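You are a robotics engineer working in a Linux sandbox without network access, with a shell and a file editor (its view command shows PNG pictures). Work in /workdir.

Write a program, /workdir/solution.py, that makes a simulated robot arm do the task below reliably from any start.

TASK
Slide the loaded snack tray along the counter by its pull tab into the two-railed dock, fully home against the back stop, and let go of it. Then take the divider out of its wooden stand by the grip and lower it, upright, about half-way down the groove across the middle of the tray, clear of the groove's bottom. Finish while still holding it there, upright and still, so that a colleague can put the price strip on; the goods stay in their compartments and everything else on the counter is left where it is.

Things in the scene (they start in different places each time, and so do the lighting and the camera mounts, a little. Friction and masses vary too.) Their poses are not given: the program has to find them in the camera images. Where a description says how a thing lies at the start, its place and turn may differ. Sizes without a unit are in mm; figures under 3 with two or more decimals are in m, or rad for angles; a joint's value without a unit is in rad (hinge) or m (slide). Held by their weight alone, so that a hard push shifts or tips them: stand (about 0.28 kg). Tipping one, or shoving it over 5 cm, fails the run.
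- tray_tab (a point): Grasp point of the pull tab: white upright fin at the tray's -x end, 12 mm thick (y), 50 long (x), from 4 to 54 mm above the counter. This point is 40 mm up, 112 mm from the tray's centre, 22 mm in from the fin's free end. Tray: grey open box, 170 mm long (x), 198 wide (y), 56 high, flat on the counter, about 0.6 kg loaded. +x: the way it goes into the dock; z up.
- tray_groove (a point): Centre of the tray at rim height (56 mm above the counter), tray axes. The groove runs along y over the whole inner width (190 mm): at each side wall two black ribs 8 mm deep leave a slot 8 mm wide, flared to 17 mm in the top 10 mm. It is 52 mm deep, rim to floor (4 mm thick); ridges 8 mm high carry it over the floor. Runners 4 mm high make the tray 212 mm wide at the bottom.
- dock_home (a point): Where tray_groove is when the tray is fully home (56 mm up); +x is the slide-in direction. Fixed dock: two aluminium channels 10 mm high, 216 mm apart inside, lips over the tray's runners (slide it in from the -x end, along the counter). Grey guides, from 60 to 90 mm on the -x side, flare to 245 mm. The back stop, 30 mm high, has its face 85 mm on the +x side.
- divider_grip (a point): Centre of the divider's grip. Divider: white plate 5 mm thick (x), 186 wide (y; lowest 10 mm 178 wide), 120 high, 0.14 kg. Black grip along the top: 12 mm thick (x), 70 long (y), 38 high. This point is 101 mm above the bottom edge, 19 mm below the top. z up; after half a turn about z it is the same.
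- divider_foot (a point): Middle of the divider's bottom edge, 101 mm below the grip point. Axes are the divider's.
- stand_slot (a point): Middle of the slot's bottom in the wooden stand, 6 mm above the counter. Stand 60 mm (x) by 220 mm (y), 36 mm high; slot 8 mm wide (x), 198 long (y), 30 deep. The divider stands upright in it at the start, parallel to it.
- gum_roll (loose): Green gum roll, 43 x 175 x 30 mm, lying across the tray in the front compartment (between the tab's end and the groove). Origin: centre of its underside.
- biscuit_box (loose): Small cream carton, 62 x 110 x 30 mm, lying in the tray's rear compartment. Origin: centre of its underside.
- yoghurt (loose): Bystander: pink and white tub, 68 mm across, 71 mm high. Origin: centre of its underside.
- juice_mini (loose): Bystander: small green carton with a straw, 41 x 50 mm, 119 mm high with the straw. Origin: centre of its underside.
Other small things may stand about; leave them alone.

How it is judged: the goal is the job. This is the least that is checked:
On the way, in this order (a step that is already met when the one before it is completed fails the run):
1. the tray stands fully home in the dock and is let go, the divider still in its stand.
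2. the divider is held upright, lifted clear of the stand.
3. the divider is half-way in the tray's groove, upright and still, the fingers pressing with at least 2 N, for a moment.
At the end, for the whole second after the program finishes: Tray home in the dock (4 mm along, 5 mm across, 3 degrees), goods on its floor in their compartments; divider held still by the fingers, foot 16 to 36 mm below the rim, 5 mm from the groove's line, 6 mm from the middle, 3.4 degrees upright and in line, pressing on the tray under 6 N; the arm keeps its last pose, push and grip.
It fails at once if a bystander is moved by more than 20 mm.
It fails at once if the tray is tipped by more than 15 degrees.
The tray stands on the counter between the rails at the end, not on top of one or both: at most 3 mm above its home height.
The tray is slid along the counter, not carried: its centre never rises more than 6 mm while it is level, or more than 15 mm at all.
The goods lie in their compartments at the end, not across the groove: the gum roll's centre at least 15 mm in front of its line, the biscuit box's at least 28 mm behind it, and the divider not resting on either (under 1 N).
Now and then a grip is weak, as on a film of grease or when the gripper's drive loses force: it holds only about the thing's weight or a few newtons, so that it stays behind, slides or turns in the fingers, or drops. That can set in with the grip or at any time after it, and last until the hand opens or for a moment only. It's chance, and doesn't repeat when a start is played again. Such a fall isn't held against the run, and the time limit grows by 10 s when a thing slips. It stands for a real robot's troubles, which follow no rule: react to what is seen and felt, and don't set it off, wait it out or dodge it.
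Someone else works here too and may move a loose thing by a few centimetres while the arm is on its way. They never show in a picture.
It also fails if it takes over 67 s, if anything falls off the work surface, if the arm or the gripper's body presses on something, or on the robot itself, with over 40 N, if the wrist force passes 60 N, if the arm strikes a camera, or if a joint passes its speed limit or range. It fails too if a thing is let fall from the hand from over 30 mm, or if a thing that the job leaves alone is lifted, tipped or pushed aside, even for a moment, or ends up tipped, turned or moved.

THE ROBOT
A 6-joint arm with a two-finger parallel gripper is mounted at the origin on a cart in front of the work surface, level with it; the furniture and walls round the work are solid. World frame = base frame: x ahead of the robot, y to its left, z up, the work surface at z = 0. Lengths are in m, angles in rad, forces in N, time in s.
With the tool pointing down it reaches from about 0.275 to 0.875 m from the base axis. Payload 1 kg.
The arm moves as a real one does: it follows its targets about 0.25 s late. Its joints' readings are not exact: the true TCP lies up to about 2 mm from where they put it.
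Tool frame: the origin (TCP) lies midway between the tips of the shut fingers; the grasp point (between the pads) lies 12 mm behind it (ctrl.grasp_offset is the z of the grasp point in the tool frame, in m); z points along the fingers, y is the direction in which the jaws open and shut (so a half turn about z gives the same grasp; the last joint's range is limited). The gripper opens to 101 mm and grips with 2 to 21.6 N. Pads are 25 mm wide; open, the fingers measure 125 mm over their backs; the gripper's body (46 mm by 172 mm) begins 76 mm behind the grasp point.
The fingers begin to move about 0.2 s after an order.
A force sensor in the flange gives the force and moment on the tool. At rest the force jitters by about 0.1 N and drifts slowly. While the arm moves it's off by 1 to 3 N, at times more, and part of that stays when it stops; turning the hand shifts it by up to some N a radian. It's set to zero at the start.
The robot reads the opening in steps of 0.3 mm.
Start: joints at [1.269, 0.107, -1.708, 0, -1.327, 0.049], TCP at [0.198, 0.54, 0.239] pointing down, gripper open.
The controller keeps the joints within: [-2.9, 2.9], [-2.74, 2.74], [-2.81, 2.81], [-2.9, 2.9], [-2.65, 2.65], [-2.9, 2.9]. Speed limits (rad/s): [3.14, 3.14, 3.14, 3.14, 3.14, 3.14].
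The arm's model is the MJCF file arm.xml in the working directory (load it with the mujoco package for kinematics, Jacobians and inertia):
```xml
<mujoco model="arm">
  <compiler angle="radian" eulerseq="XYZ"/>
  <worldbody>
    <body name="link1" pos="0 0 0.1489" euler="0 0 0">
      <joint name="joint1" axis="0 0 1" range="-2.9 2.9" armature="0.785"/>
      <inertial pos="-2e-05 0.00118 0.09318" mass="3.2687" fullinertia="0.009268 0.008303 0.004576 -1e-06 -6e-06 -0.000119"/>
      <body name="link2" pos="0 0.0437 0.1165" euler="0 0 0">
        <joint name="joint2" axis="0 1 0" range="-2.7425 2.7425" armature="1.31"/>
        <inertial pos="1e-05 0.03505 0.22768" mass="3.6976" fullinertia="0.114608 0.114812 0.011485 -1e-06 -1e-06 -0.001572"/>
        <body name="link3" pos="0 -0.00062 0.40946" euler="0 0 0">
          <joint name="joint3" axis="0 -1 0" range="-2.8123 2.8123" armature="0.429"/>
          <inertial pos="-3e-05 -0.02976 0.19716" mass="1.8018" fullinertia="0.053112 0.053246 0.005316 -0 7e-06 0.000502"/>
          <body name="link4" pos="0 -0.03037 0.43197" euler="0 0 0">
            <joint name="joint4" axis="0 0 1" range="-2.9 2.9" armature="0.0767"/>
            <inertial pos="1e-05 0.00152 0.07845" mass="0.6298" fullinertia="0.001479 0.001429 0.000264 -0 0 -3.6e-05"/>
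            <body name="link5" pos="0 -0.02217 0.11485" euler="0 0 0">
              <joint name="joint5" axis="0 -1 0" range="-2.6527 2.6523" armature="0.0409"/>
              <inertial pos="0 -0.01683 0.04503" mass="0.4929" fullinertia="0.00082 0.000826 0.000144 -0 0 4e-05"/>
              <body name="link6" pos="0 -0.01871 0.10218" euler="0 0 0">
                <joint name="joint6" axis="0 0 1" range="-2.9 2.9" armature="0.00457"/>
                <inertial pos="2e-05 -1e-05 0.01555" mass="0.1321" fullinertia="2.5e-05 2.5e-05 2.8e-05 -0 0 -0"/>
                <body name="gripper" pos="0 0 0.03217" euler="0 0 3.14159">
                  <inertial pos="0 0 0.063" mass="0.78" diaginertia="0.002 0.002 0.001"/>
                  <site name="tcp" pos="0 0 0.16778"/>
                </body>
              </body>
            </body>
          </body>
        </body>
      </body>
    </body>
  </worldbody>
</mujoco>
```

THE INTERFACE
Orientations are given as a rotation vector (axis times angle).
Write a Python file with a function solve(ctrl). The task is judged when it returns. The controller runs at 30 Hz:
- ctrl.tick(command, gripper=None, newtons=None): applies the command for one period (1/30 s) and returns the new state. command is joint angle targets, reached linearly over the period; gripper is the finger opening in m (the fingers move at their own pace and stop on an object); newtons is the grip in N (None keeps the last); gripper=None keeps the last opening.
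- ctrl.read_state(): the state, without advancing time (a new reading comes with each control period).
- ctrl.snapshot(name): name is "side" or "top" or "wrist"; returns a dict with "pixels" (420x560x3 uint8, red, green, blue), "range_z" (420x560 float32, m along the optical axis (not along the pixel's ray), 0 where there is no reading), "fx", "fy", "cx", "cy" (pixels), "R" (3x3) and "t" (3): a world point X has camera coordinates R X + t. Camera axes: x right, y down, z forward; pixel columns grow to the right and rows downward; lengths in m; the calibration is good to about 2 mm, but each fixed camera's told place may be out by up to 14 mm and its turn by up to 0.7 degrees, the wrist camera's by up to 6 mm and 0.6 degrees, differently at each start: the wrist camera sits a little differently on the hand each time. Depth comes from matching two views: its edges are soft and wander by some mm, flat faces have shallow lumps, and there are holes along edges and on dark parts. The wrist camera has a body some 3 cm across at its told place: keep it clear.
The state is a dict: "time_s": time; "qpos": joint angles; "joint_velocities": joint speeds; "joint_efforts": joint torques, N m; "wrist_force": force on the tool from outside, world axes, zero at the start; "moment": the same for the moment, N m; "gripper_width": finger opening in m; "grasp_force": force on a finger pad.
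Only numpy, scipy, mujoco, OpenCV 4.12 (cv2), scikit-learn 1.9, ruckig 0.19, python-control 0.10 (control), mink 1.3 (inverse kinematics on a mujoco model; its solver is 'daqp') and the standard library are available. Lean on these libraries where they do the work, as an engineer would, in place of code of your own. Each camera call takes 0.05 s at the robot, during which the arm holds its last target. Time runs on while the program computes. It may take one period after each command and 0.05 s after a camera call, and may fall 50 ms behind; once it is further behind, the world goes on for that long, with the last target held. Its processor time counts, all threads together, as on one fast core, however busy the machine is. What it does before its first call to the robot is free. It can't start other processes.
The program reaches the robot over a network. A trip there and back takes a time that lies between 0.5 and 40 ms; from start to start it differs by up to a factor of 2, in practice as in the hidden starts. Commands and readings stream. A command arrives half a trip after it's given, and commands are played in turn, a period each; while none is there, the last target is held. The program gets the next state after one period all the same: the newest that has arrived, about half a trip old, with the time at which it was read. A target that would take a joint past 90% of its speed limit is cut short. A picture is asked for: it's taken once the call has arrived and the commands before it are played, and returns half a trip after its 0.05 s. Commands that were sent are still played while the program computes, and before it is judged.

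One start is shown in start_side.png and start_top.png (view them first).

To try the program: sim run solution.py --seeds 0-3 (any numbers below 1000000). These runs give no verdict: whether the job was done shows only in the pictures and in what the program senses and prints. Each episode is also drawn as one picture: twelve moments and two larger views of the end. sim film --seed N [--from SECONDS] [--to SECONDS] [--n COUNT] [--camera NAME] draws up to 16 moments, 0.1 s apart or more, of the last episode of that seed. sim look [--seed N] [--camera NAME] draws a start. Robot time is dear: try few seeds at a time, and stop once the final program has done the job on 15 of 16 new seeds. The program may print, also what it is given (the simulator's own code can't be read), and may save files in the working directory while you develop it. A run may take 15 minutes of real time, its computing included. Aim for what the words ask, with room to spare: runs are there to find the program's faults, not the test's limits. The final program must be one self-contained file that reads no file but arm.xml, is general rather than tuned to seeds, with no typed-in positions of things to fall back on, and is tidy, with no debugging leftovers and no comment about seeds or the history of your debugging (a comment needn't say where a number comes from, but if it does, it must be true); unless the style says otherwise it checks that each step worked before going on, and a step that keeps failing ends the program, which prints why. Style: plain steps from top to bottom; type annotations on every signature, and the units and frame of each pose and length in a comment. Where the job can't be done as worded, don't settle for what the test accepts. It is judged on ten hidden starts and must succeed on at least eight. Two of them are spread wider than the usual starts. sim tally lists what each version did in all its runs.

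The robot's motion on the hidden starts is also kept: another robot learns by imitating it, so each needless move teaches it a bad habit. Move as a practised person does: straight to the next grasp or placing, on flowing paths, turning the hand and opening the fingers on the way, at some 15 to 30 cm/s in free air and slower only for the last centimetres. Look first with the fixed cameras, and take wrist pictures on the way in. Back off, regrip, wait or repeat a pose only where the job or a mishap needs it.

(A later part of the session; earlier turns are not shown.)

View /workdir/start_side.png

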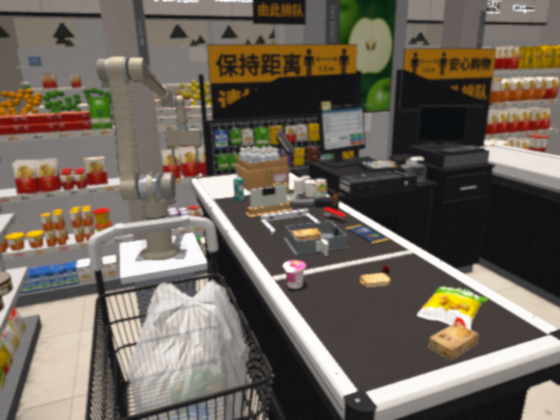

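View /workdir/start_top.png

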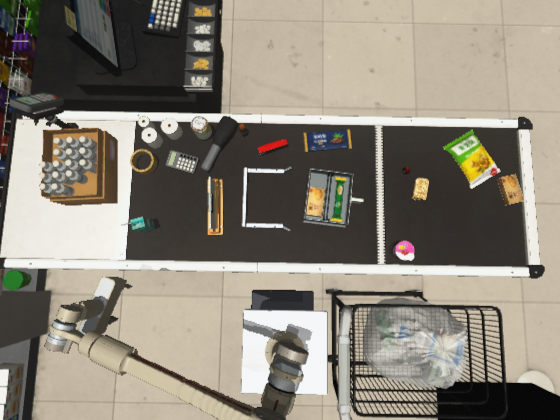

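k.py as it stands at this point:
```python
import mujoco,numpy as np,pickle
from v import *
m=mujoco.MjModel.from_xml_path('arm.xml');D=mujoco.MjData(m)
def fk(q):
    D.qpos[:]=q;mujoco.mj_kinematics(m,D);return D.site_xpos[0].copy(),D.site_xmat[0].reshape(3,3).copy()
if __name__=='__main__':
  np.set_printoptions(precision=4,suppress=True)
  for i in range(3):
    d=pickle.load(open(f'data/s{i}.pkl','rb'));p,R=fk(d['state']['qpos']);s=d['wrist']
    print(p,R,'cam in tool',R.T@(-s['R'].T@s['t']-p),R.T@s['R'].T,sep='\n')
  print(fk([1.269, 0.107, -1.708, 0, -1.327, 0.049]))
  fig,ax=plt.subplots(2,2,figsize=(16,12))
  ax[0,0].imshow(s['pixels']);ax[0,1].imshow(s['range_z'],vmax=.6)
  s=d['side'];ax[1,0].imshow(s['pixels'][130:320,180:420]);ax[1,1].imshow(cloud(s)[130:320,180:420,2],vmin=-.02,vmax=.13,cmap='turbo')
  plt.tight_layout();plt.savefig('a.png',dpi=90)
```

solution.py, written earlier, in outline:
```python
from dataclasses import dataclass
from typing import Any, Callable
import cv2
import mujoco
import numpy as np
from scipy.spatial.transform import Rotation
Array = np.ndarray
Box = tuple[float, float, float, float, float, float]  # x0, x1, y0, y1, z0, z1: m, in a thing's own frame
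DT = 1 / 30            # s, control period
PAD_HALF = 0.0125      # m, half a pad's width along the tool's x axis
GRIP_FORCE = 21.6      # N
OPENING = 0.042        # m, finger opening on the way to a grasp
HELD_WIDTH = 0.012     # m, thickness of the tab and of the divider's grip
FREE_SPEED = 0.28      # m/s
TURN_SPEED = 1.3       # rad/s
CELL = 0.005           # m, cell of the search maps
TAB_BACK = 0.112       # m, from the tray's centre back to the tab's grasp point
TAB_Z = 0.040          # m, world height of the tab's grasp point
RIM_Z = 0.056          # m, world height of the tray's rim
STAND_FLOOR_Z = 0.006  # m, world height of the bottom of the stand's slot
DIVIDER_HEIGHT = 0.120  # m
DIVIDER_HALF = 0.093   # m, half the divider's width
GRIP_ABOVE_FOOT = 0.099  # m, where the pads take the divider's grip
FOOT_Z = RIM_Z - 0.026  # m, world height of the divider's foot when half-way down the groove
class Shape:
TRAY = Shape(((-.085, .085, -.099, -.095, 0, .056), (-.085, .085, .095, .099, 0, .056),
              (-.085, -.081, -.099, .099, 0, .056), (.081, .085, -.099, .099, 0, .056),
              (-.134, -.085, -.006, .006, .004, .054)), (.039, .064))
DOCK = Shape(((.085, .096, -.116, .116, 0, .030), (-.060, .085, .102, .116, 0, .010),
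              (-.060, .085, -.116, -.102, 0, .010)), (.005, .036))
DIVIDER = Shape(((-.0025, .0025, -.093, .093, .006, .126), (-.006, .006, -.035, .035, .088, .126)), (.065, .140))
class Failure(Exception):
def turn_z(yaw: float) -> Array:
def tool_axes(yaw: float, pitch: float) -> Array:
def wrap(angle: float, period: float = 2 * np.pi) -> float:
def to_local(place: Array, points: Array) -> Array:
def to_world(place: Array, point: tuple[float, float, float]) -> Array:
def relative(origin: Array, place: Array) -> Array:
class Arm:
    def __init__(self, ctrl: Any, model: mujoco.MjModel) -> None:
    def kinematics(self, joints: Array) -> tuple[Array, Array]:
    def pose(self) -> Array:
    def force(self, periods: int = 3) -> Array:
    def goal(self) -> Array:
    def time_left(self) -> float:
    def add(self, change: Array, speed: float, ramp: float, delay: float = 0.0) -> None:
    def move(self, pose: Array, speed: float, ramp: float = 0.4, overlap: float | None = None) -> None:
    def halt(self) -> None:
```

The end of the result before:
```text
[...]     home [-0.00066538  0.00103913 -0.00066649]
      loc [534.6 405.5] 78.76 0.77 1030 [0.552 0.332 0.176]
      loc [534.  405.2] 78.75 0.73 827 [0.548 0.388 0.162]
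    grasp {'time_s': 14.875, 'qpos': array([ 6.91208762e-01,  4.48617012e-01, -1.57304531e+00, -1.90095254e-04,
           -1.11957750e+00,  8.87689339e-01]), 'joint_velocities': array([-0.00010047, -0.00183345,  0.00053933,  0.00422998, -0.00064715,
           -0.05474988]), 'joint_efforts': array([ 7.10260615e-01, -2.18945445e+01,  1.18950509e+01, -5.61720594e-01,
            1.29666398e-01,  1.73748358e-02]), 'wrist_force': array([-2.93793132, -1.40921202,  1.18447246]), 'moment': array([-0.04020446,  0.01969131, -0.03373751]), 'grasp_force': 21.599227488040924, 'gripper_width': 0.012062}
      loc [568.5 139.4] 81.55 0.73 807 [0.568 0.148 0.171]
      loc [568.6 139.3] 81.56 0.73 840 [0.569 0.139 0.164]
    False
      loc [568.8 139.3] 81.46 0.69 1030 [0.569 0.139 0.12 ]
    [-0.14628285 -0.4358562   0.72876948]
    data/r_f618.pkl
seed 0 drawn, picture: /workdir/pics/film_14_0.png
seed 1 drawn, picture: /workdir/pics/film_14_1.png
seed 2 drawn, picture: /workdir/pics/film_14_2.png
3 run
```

```bash
cd /workdir; cat > pl.py <<'E'
import sys
from k import *
fs=sys.argv[1:]
fig,ax=plt.subplots(6,len(fs),figsize=(9*len(fs) if len(fs)<3 else 21,15),squeeze=False,sharex='col')
for c,f in enumerate(fs):
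    f,*w=f.split(':')
    log,pics=pickle.load(open(f'data/r_{f}.pkl','rb'))
    if w: log=[l for l in log if float(w[0])<l[2]['time_s']<float(w[1])]
    g=lambda k:np.array([l[2][k] for l in log]);t=g('time_s')
    P=np.array([fk(q)[0] for q in g('qpos')]);C=np.array([fk(l[0])[0] for l in log])
    yaw=lambda q:np.degrees(np.arctan2(fk(q)[1][1,0],fk(q)[1][0,0]))
    ax[0,c].plot(t,P);ax[0,c].set_title(f)
    ax[1,c].plot(t[1:],np.linalg.norm(np.diff(P,axis=0),axis=1)/np.diff(t))
    for p in pics:
        if t[0]<p[2]['time_s']<t[-1]: ax[1,c].axvline(p[2]['time_s'],c='k',lw=.5)
    ax[2,c].plot(t,(C-P)*1e3);ax[2,c].plot(t,[yaw(l[0])-yaw(l[2]['qpos']) for l in log]);ax[2,c].set_ylim(-8,8)
    ax[3,c].plot(t,g('wrist_force'));ax[4,c].plot(t,g('moment'));ax[5,c].plot(t,g('grasp_force'),t,g('gripper_width')*1e3);ax[5,c].set_ylim(-1,45)
    for a in ax[:,c]:a.grid()
plt.tight_layout();plt.savefig('a.png',dpi=90)
E
cat > pw.py <<'E'
import sys
from k import *
log,pics=pickle.load(open(f'data/r_{sys.argv[1]}.pkl','rb'))
ids=[int(i) for i in sys.argv[2:]];print([(i,p[0],round(p[2]['time_s'],1)) for i,p in enumerate(pics)])
n=(len(ids)+2)//3
fig,ax=plt.subplots(2*n,3,figsize=(17,8.6*n))
for j,i in enumerate(ids):
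    s=pics[i][1];a=ax[j//3*2,j%3];b=ax[j//3*2+1,j%3];a.imshow(s['pixels']);a.set_title('%d %.1f'%(i,pics[i][2]['time_s']));b.imshow(cloud(s)[...,2],vmin=-.01,vmax=.22,cmap='turbo')
for a in ax.flat:a.axis('off')
plt.tight_layout();plt.savefig('b.png',dpi=100)
E
python pl.py 8ef1:5:17 6acb:5:22 f618:5:22; python pw.py f618 9 10 11 -3 -2 -1
```

View /workdir/a.png

View /workdir/b.png

View /workdir/pics/film_14_0.png

```text
[(0, 'top', 0.0), (1, 'wrist', 0.4), (2, 'wrist', 2.8), (3, 'wrist', 3.9), (4, 'wrist', 4.3), (5, 'wrist', 5.5), (6, 'wrist', 6.1), (7, 'wrist', 12.0), (8, 'wrist', 12.8), (9, 'wrist', 13.2), (10, 'wrist', 14.9), (11, 'wrist', 15.4), (12, 'wrist', 15.9), (13, 'wrist', 16.4), (14, 'wrist', 16.9), (15, 'wrist', 17.4), (16, 'wrist', 18.0), (17, 'wrist', 19.7)]
```

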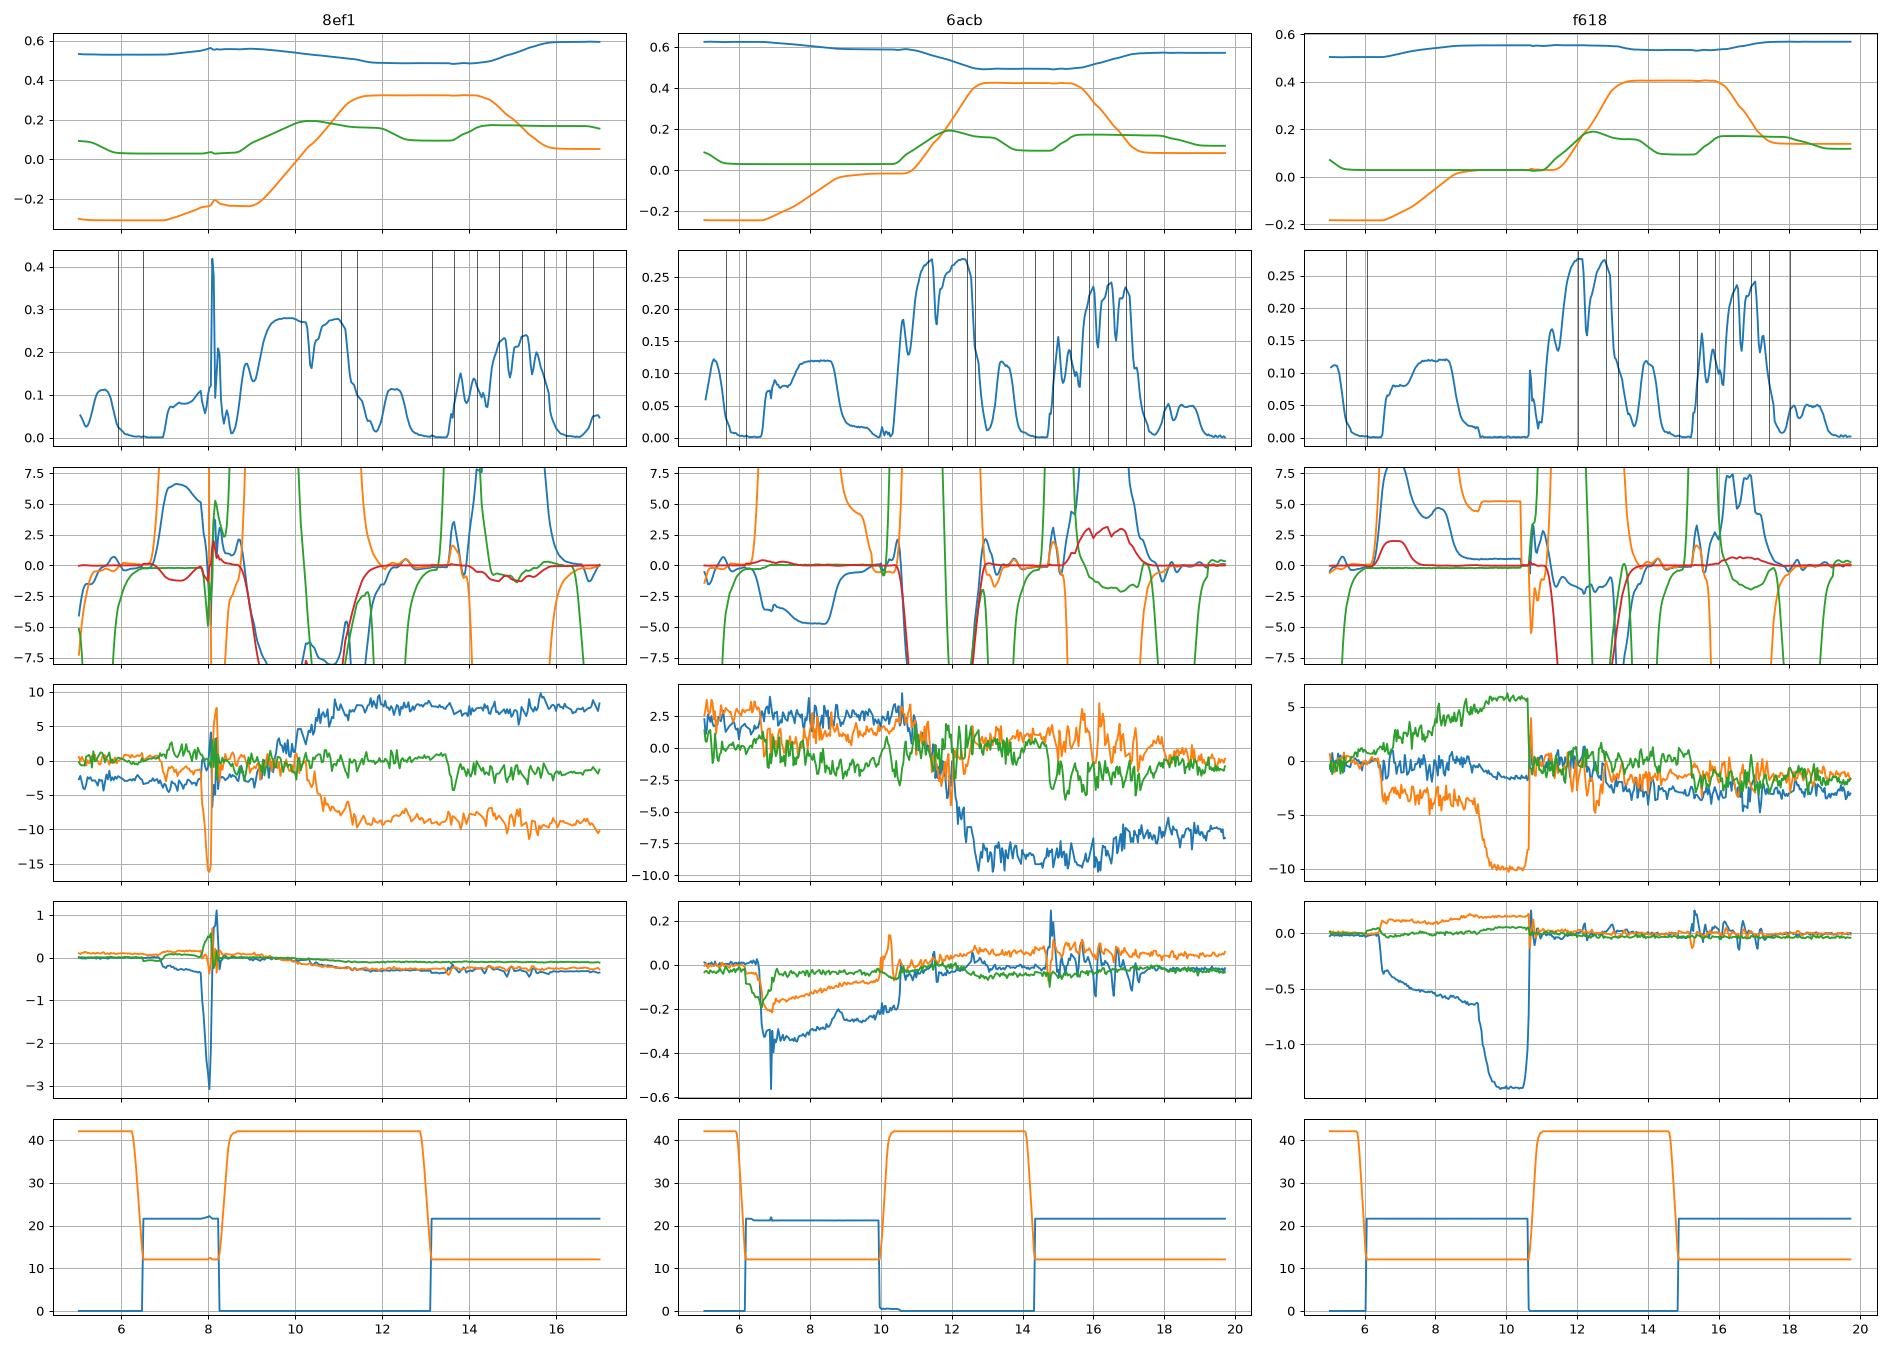

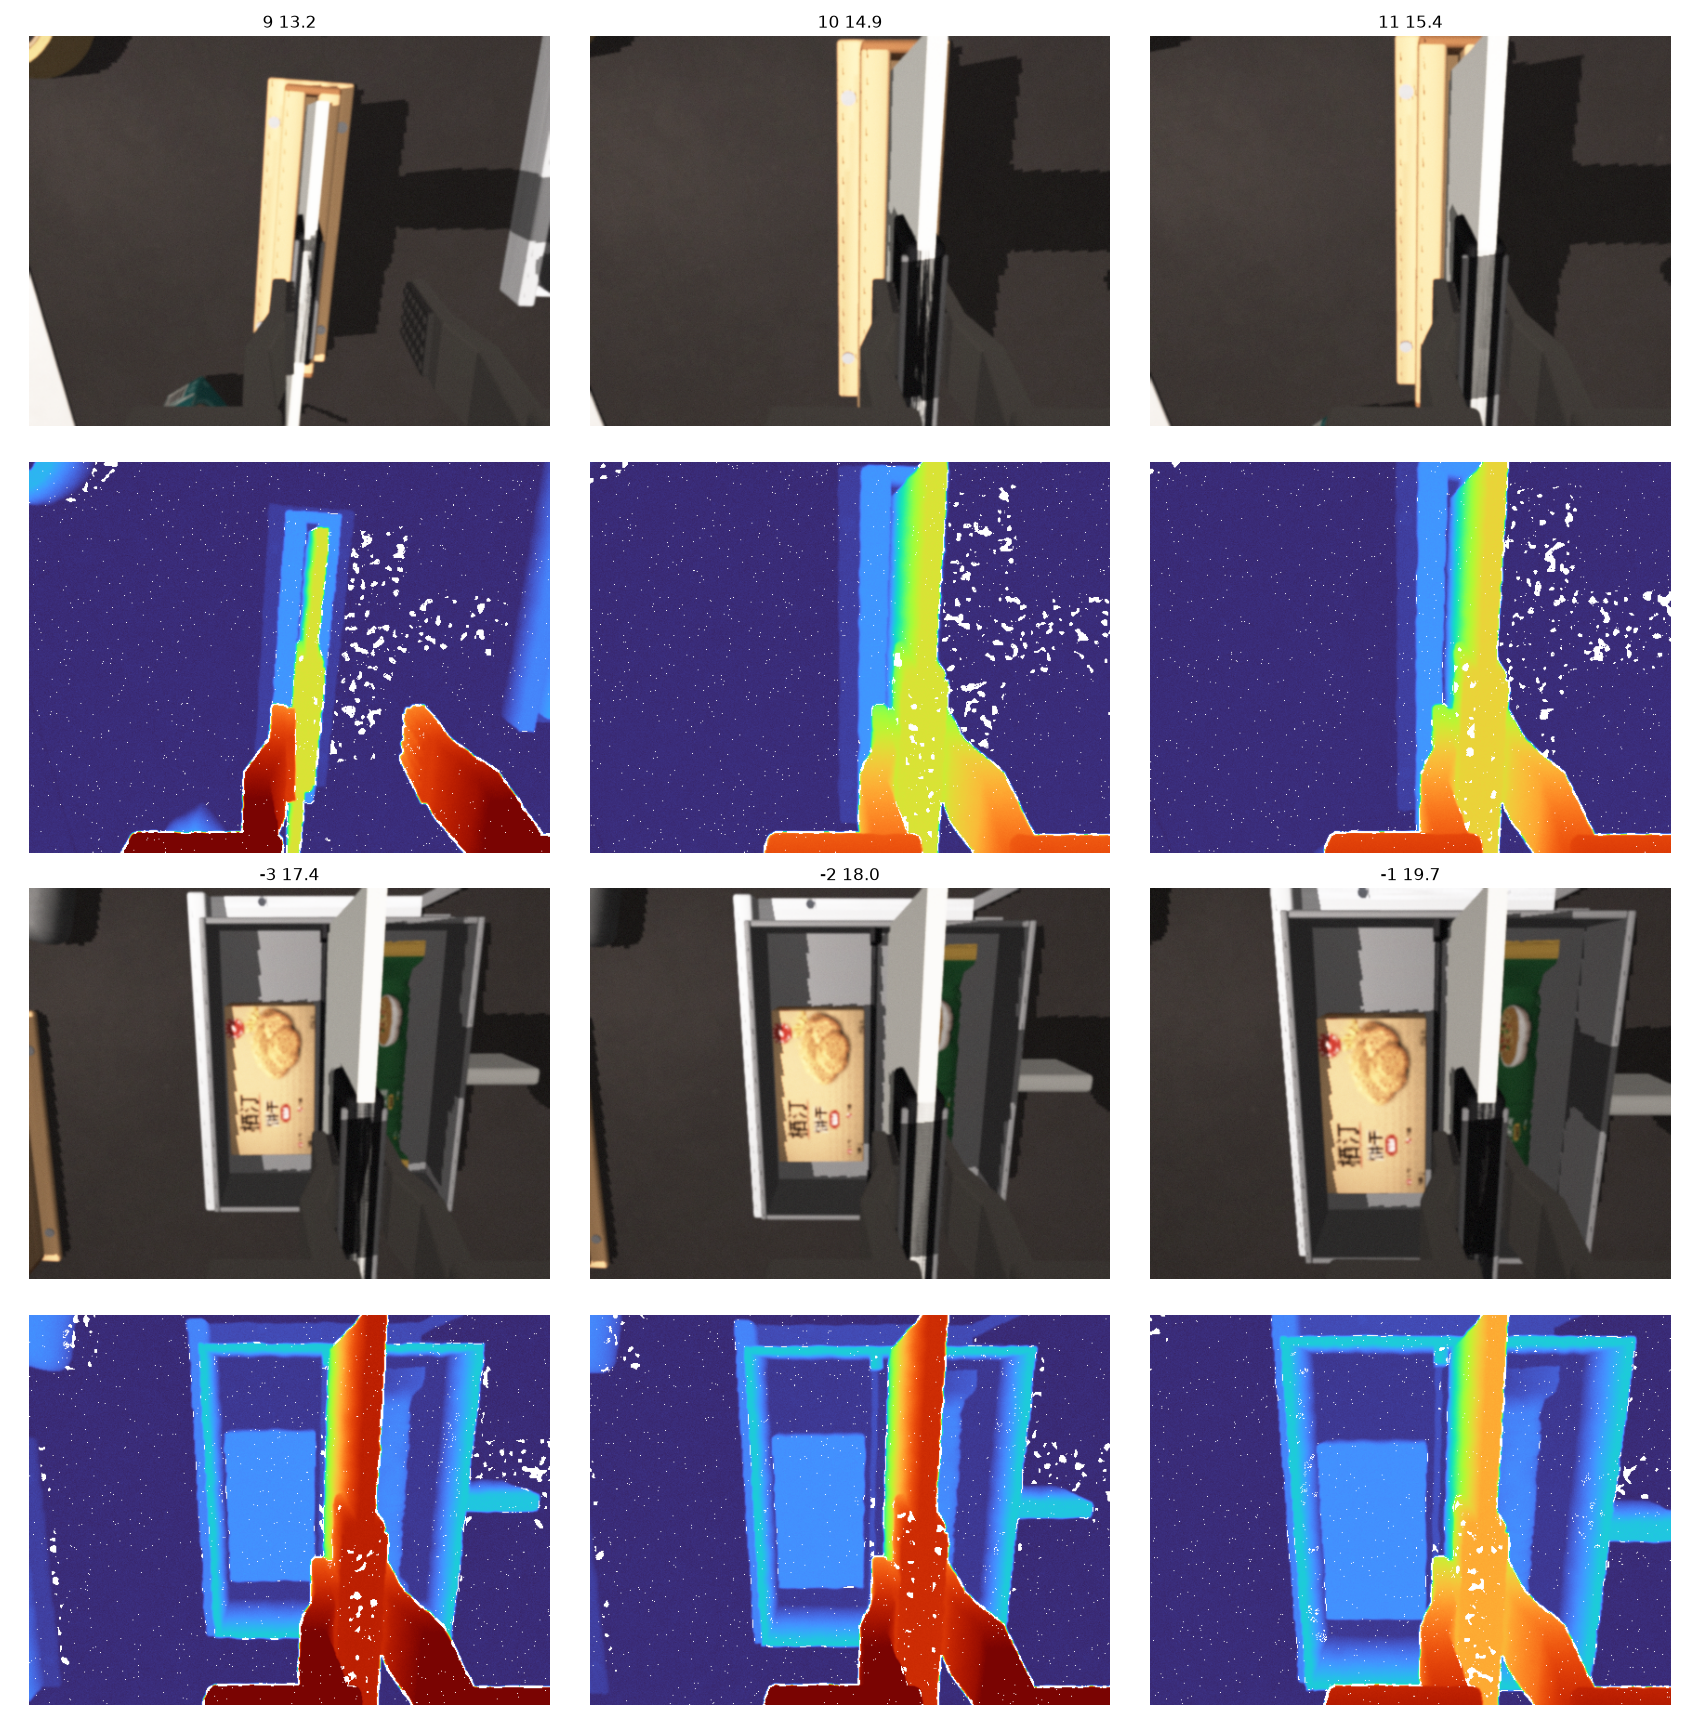

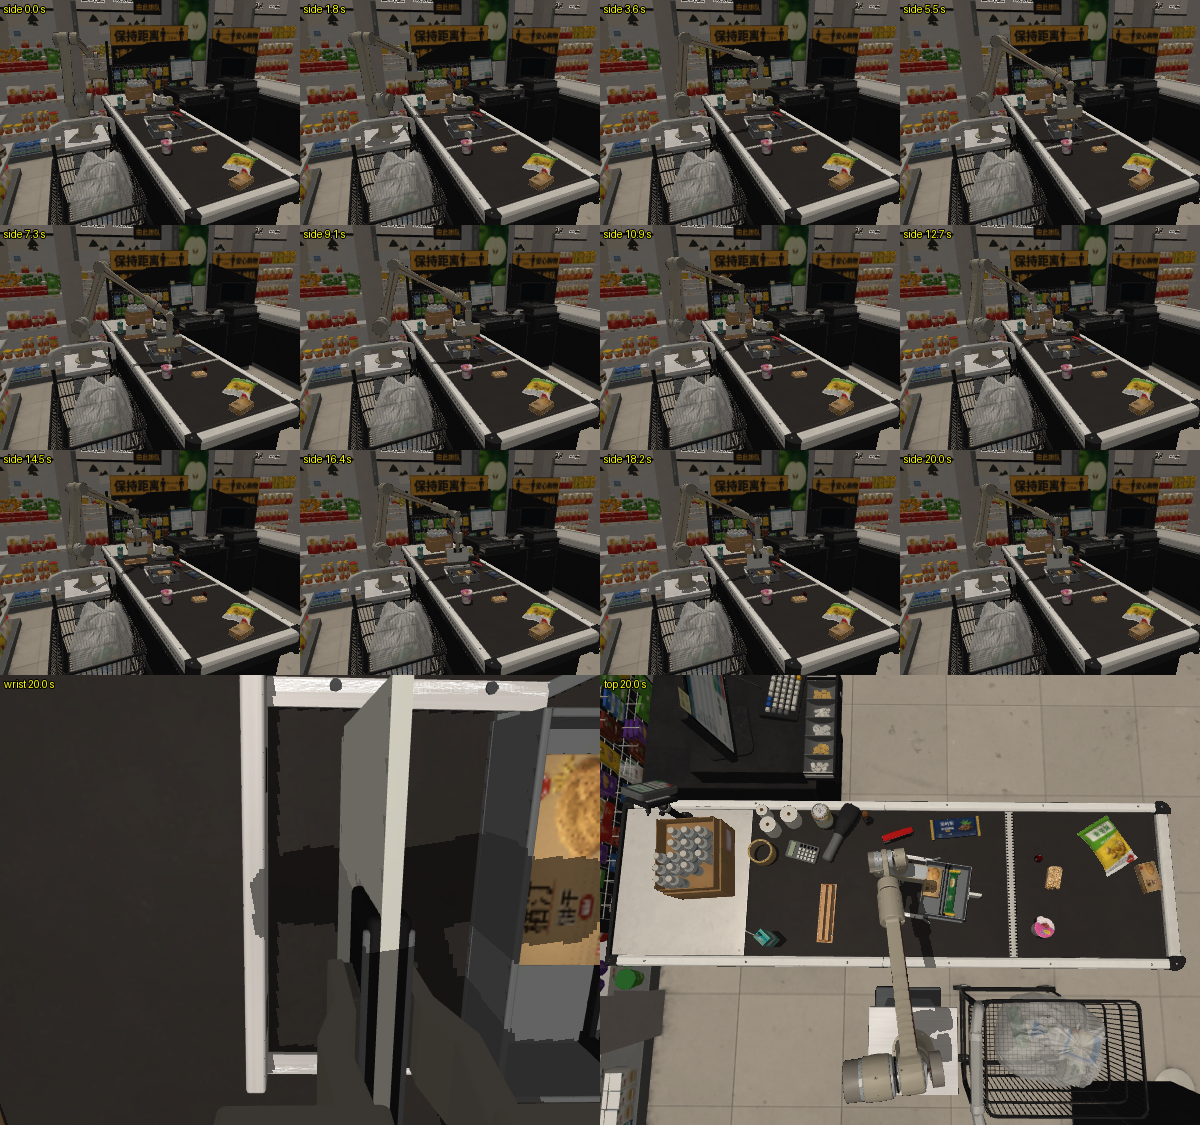

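```bash
cd /workdir; cat > t1.py <<'E'
from k import *
import solution as S
np.set_printoptions(precision=2,suppress=True,linewidth=150)
class C:
    grasp_offset=-.0115
    def __init__(s,pics): s.p=pics;s.i=1;s.after=False
    def read_state(s): return s.p[s.i][3 if s.after else 2]
    def snapshot(s,n): s.after=True;return s.p[s.i][1]
def load(f):
    log,pics=pickle.load(open(f'data/r_{f}.pkl','rb'));c=C(pics);arm=S.Arm(c,m);cam=S.WristCamera(c,arm)
    def view(i): c.i=i;return cam.look()
    view(2);return log,pics,view
if __name__=='__main__':
  log,pics,view=load('8ef1');dock=np.array([.5907,.0083,np.radians(80.49)])
  for q,g,s in log:
    if 6.4<s['time_s']<8.1:
        p,R=fk(s['qpos']);a=np.arctan2(R[1,0],R[0,0]);print(round(s['time_s'],2),S.to_local(dock,p)*1e3,np.degrees(a-dock[2]).round(2),'front',S.to_local(dock,p+R[:,0]*.197)[:2]*1e3,s['wrist_force']@S.turn_z(dock[2]),s['moment'][2].round(2),round(s['gripper_width']*1e3,2))
  fig,ax=plt.subplots(3,3,figsize=(20,14))
  for r,(f,i) in enumerate((('f618',10),('f618',14),('6acb',-1))):
    log,pics,view=load(f);v=view(i);T=(v.points-v.tcp)@v.axes*1e3;T=T[(abs(T[:,1])<12)&(T[:,2]<110)]
    for c,(a,b,e) in enumerate(((0,2,1),(0,1,2),(1,2,0))):
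        ax[r,c].scatter(T[:,a],T[:,b],c=T[:,e],s=2,cmap='turbo');ax[r,c].grid();ax[r,c].locator_params(nbins=16);ax[r,c].invert_yaxis()
  plt.tight_layout();plt.savefig('a.png',dpi=90)
E
python t1.py
```

View /workdir/a.png

```text
6.41 [-323.      8.7    28.84] 3.15 front [-126.29   19.51] [ 0.23  2.43 -0.22] -0.0 24.12
6.44 [-322.95    8.72   28.8 ] 3.15 front [-126.25   19.53] [ 0.32  2.76 -0.23] 0.0 19.56
6.47 [-322.96    8.72   28.76] 3.14 front [-126.26   19.53] [0.65 2.88 0.38] 0.01 14.67
6.51 [-322.95    8.62   28.74] 3.02 front [-126.23   18.99] [-0.53  3.37 -0.15] -0.08 12.06
6.62 [-322.96    8.61   28.72] 3.0 front [-126.23   18.94] [0.04 3.26 0.24] -0.06 12.06
6.66 [-322.96    8.63   28.72] 3.0 front [-126.23   18.95] [0.28 3.   0.33] -0.06 12.06
6.69 [-322.94    8.61   28.73] 3.01 front [-126.21   18.94] [0.09 3.01 0.27] -0.06 12.06
6.72 [-322.95    8.6    28.72] 3.01 front [-126.22   18.93] [0.06 2.6  0.35] -0.06 12.06
6.76 [-322.95    8.61   28.72] 3.01 front [-126.22   18.95] [0.12 3.02 0.47] -0.07 12.06
6.79 [-322.96    8.63   28.72] 3.01 front [-126.23   18.97] [0.21 2.87 0.25] -0.08 12.06
6.83 [-322.97    8.63   28.73] 3.01 front [-126.24   18.97] [0.3  2.75 0.44] -0.07 12.06
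6.86 [-322.96    8.61   28.72] 3.01 front [-126.23   18.95] [-0.    3.35  0.32] -0.08 12.06
6.89 [-322.95    8.6    28.73] 3.0 front [-126.22   18.92] [-0.55  2.82  1.09] -0.06 12.06
6.92 [-322.94    8.61   28.72] 3.0 front [-126.21   18.91] [-0.73  3.38  0.66] -0.05 12.06
6.96 [-322.91    8.6    28.71] 2.99 front [-126.18   18.89] [-2.24  3.61  0.93] -0.03 12.06
6.99 [-322.46    8.45   28.72] 3.01 front [-125.73   18.79] [-2.52  2.98  0.89] 0.03 12.06
7.03 [-321.32    8.34   28.71] 2.98 front [-124.59   18.57] [-3.57  3.03  0.33] 0.06 12.06
7.06 [-319.5     8.17   28.71] 2.9 front [-122.75   18.13] [-2.57  3.92  1.55] 0.07 12.06
7.09 [-317.3     7.85   28.7 ] 2.81 front [-120.54   17.51] [-1.7   4.35  1.57] 0.08 12.06
7.12 [-314.93    7.4    28.71] 2.71 front [-118.15   16.71] [-1.8   3.92  2.44] 0.09 12.06
7.16 [-312.56    7.01   28.7 ] 2.59 front [-115.76   15.9 ] [-1.32  2.82  2.66] 0.09 12.06
7.19 [-310.23    6.61   28.72] 2.46 front [-113.41   15.05] [-1.58  3.05  1.5 ] 0.07 12.06
7.22 [-307.8     6.24   28.72] 2.32 front [-110.96   14.23] [-2.2   3.01  0.92] 0.09 12.06
7.26 [-305.28    5.84   28.71] 2.19 front [-108.42   13.37] [-1.9   3.47  0.61] 0.08 12.06
7.29 [-302.65    5.43   28.7 ] 2.05 front [-105.77   12.48] [-2.94  3.98  0.49] 0.07 12.06
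7.33 [-299.95    4.96   28.71] 1.91 front [-103.06   11.54] [-2.13  2.55  0.97] 0.09 12.06
7.36 [-297.3     4.56   28.72] 1.77 front [-100.39   10.65] [-2.11  2.88  1.51] 0.08 12.06
7.39 [-294.68    4.13   28.71] 1.63 front [-97.76   9.72] [-1.85  3.24  2.4 ] 0.06 12.06
7.42 [-292.07    3.71   28.72] 1.48 front [-95.14   8.81] [-1.86  3.84  0.7 ] 0.07 12.06
7.46 [-289.47    3.28   28.74] 1.34 front [-92.53   7.87] [-1.51  3.27  1.31] 0.08 12.06
7.49 [-286.83    2.9    28.71] 1.19 front [-89.87   6.99] [-1.37  3.29  2.42] 0.07 12.06
7.53 [-284.2     2.49   28.72] 1.04 front [-87.23   6.06] [-1.59  2.52  1.33] 0.07 12.06
7.56 [-281.5     2.11   28.7 ] 0.89 front [-84.52   5.15] [-1.59  2.61  1.35] 0.07 12.06
7.59 [-278.73    1.72   28.71] 0.74 front [-81.75   4.28] [-2.08  2.72  0.73] 0.07 12.06
7.62 [-275.91    1.35   28.7 ] 0.61 front [-78.92   3.45] [-2.05  3.1  -0.07] 0.06 12.06
7.66 [-272.96    1.03   28.71] 0.48 front [-75.97   2.68] [-2.55  2.83  1.17] 0.06 12.06
7.69 [-269.85    0.73   28.7 ] 0.37 front [-72.86   1.99] [-1.96  2.92  1.59] 0.05 12.06
7.72 [-266.6     0.48   28.69] 0.27 front [-69.61   1.42] [-1.98  3.35  0.21] 0.03 12.06
7.76 [-263.19    0.26   28.71] 0.2 front [-66.19   0.93] [-1.85  2.59  1.88] 0.03 12.06
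7.79 [-259.65    0.09   28.71] 0.14 front [-62.65   0.56] [-1.68  2.38  1.3 ] 0.01 12.06
7.83 [-256.01   -0.04   28.69] 0.09 front [-59.01   0.28] [-2.01  2.46  0.88] 0.03 12.06
7.86 [-253.62   -1.48   28.73] 0.38 front [-56.62  -0.18] [-6.18 -1.11  0.85] 0.11 12.06
7.89 [-252.3    -3.3    29.46] 0.75 front [-55.33  -0.73] [-7.52 -1.71  0.05] 0.28 12.06
7.92 [-251.34   -4.41   30.66] 0.95 front [-54.39  -1.16] [-10.07  -0.85   0.1 ] 0.37 12.06
7.96 [-250.08   -5.89   32.  ] 1.1 front [-53.14  -2.1 ] [-13.52  -0.8    0.29] 0.41 12.06
7.99 [-248.23   -8.25   33.42] 1.3 front [-51.32  -3.79] [-15.89  -1.62   0.2 ] 0.5 12.06
8.03 [-246.    -11.1    34.84] 1.33 front [-49.12  -6.52] [-15.67  -4.35  -0.39] 0.48 12.39
8.06 [-242.4   -12.26   36.22] 1.34 front [-45.5   -7.67] [-14.32  -6.55  -0.95] 0.57 12.39
8.09 [-231.19   -4.05   34.67] -0.16 front [-34.19  -4.59] [-1.13  6.63  2.98] 0.04 12.06
```

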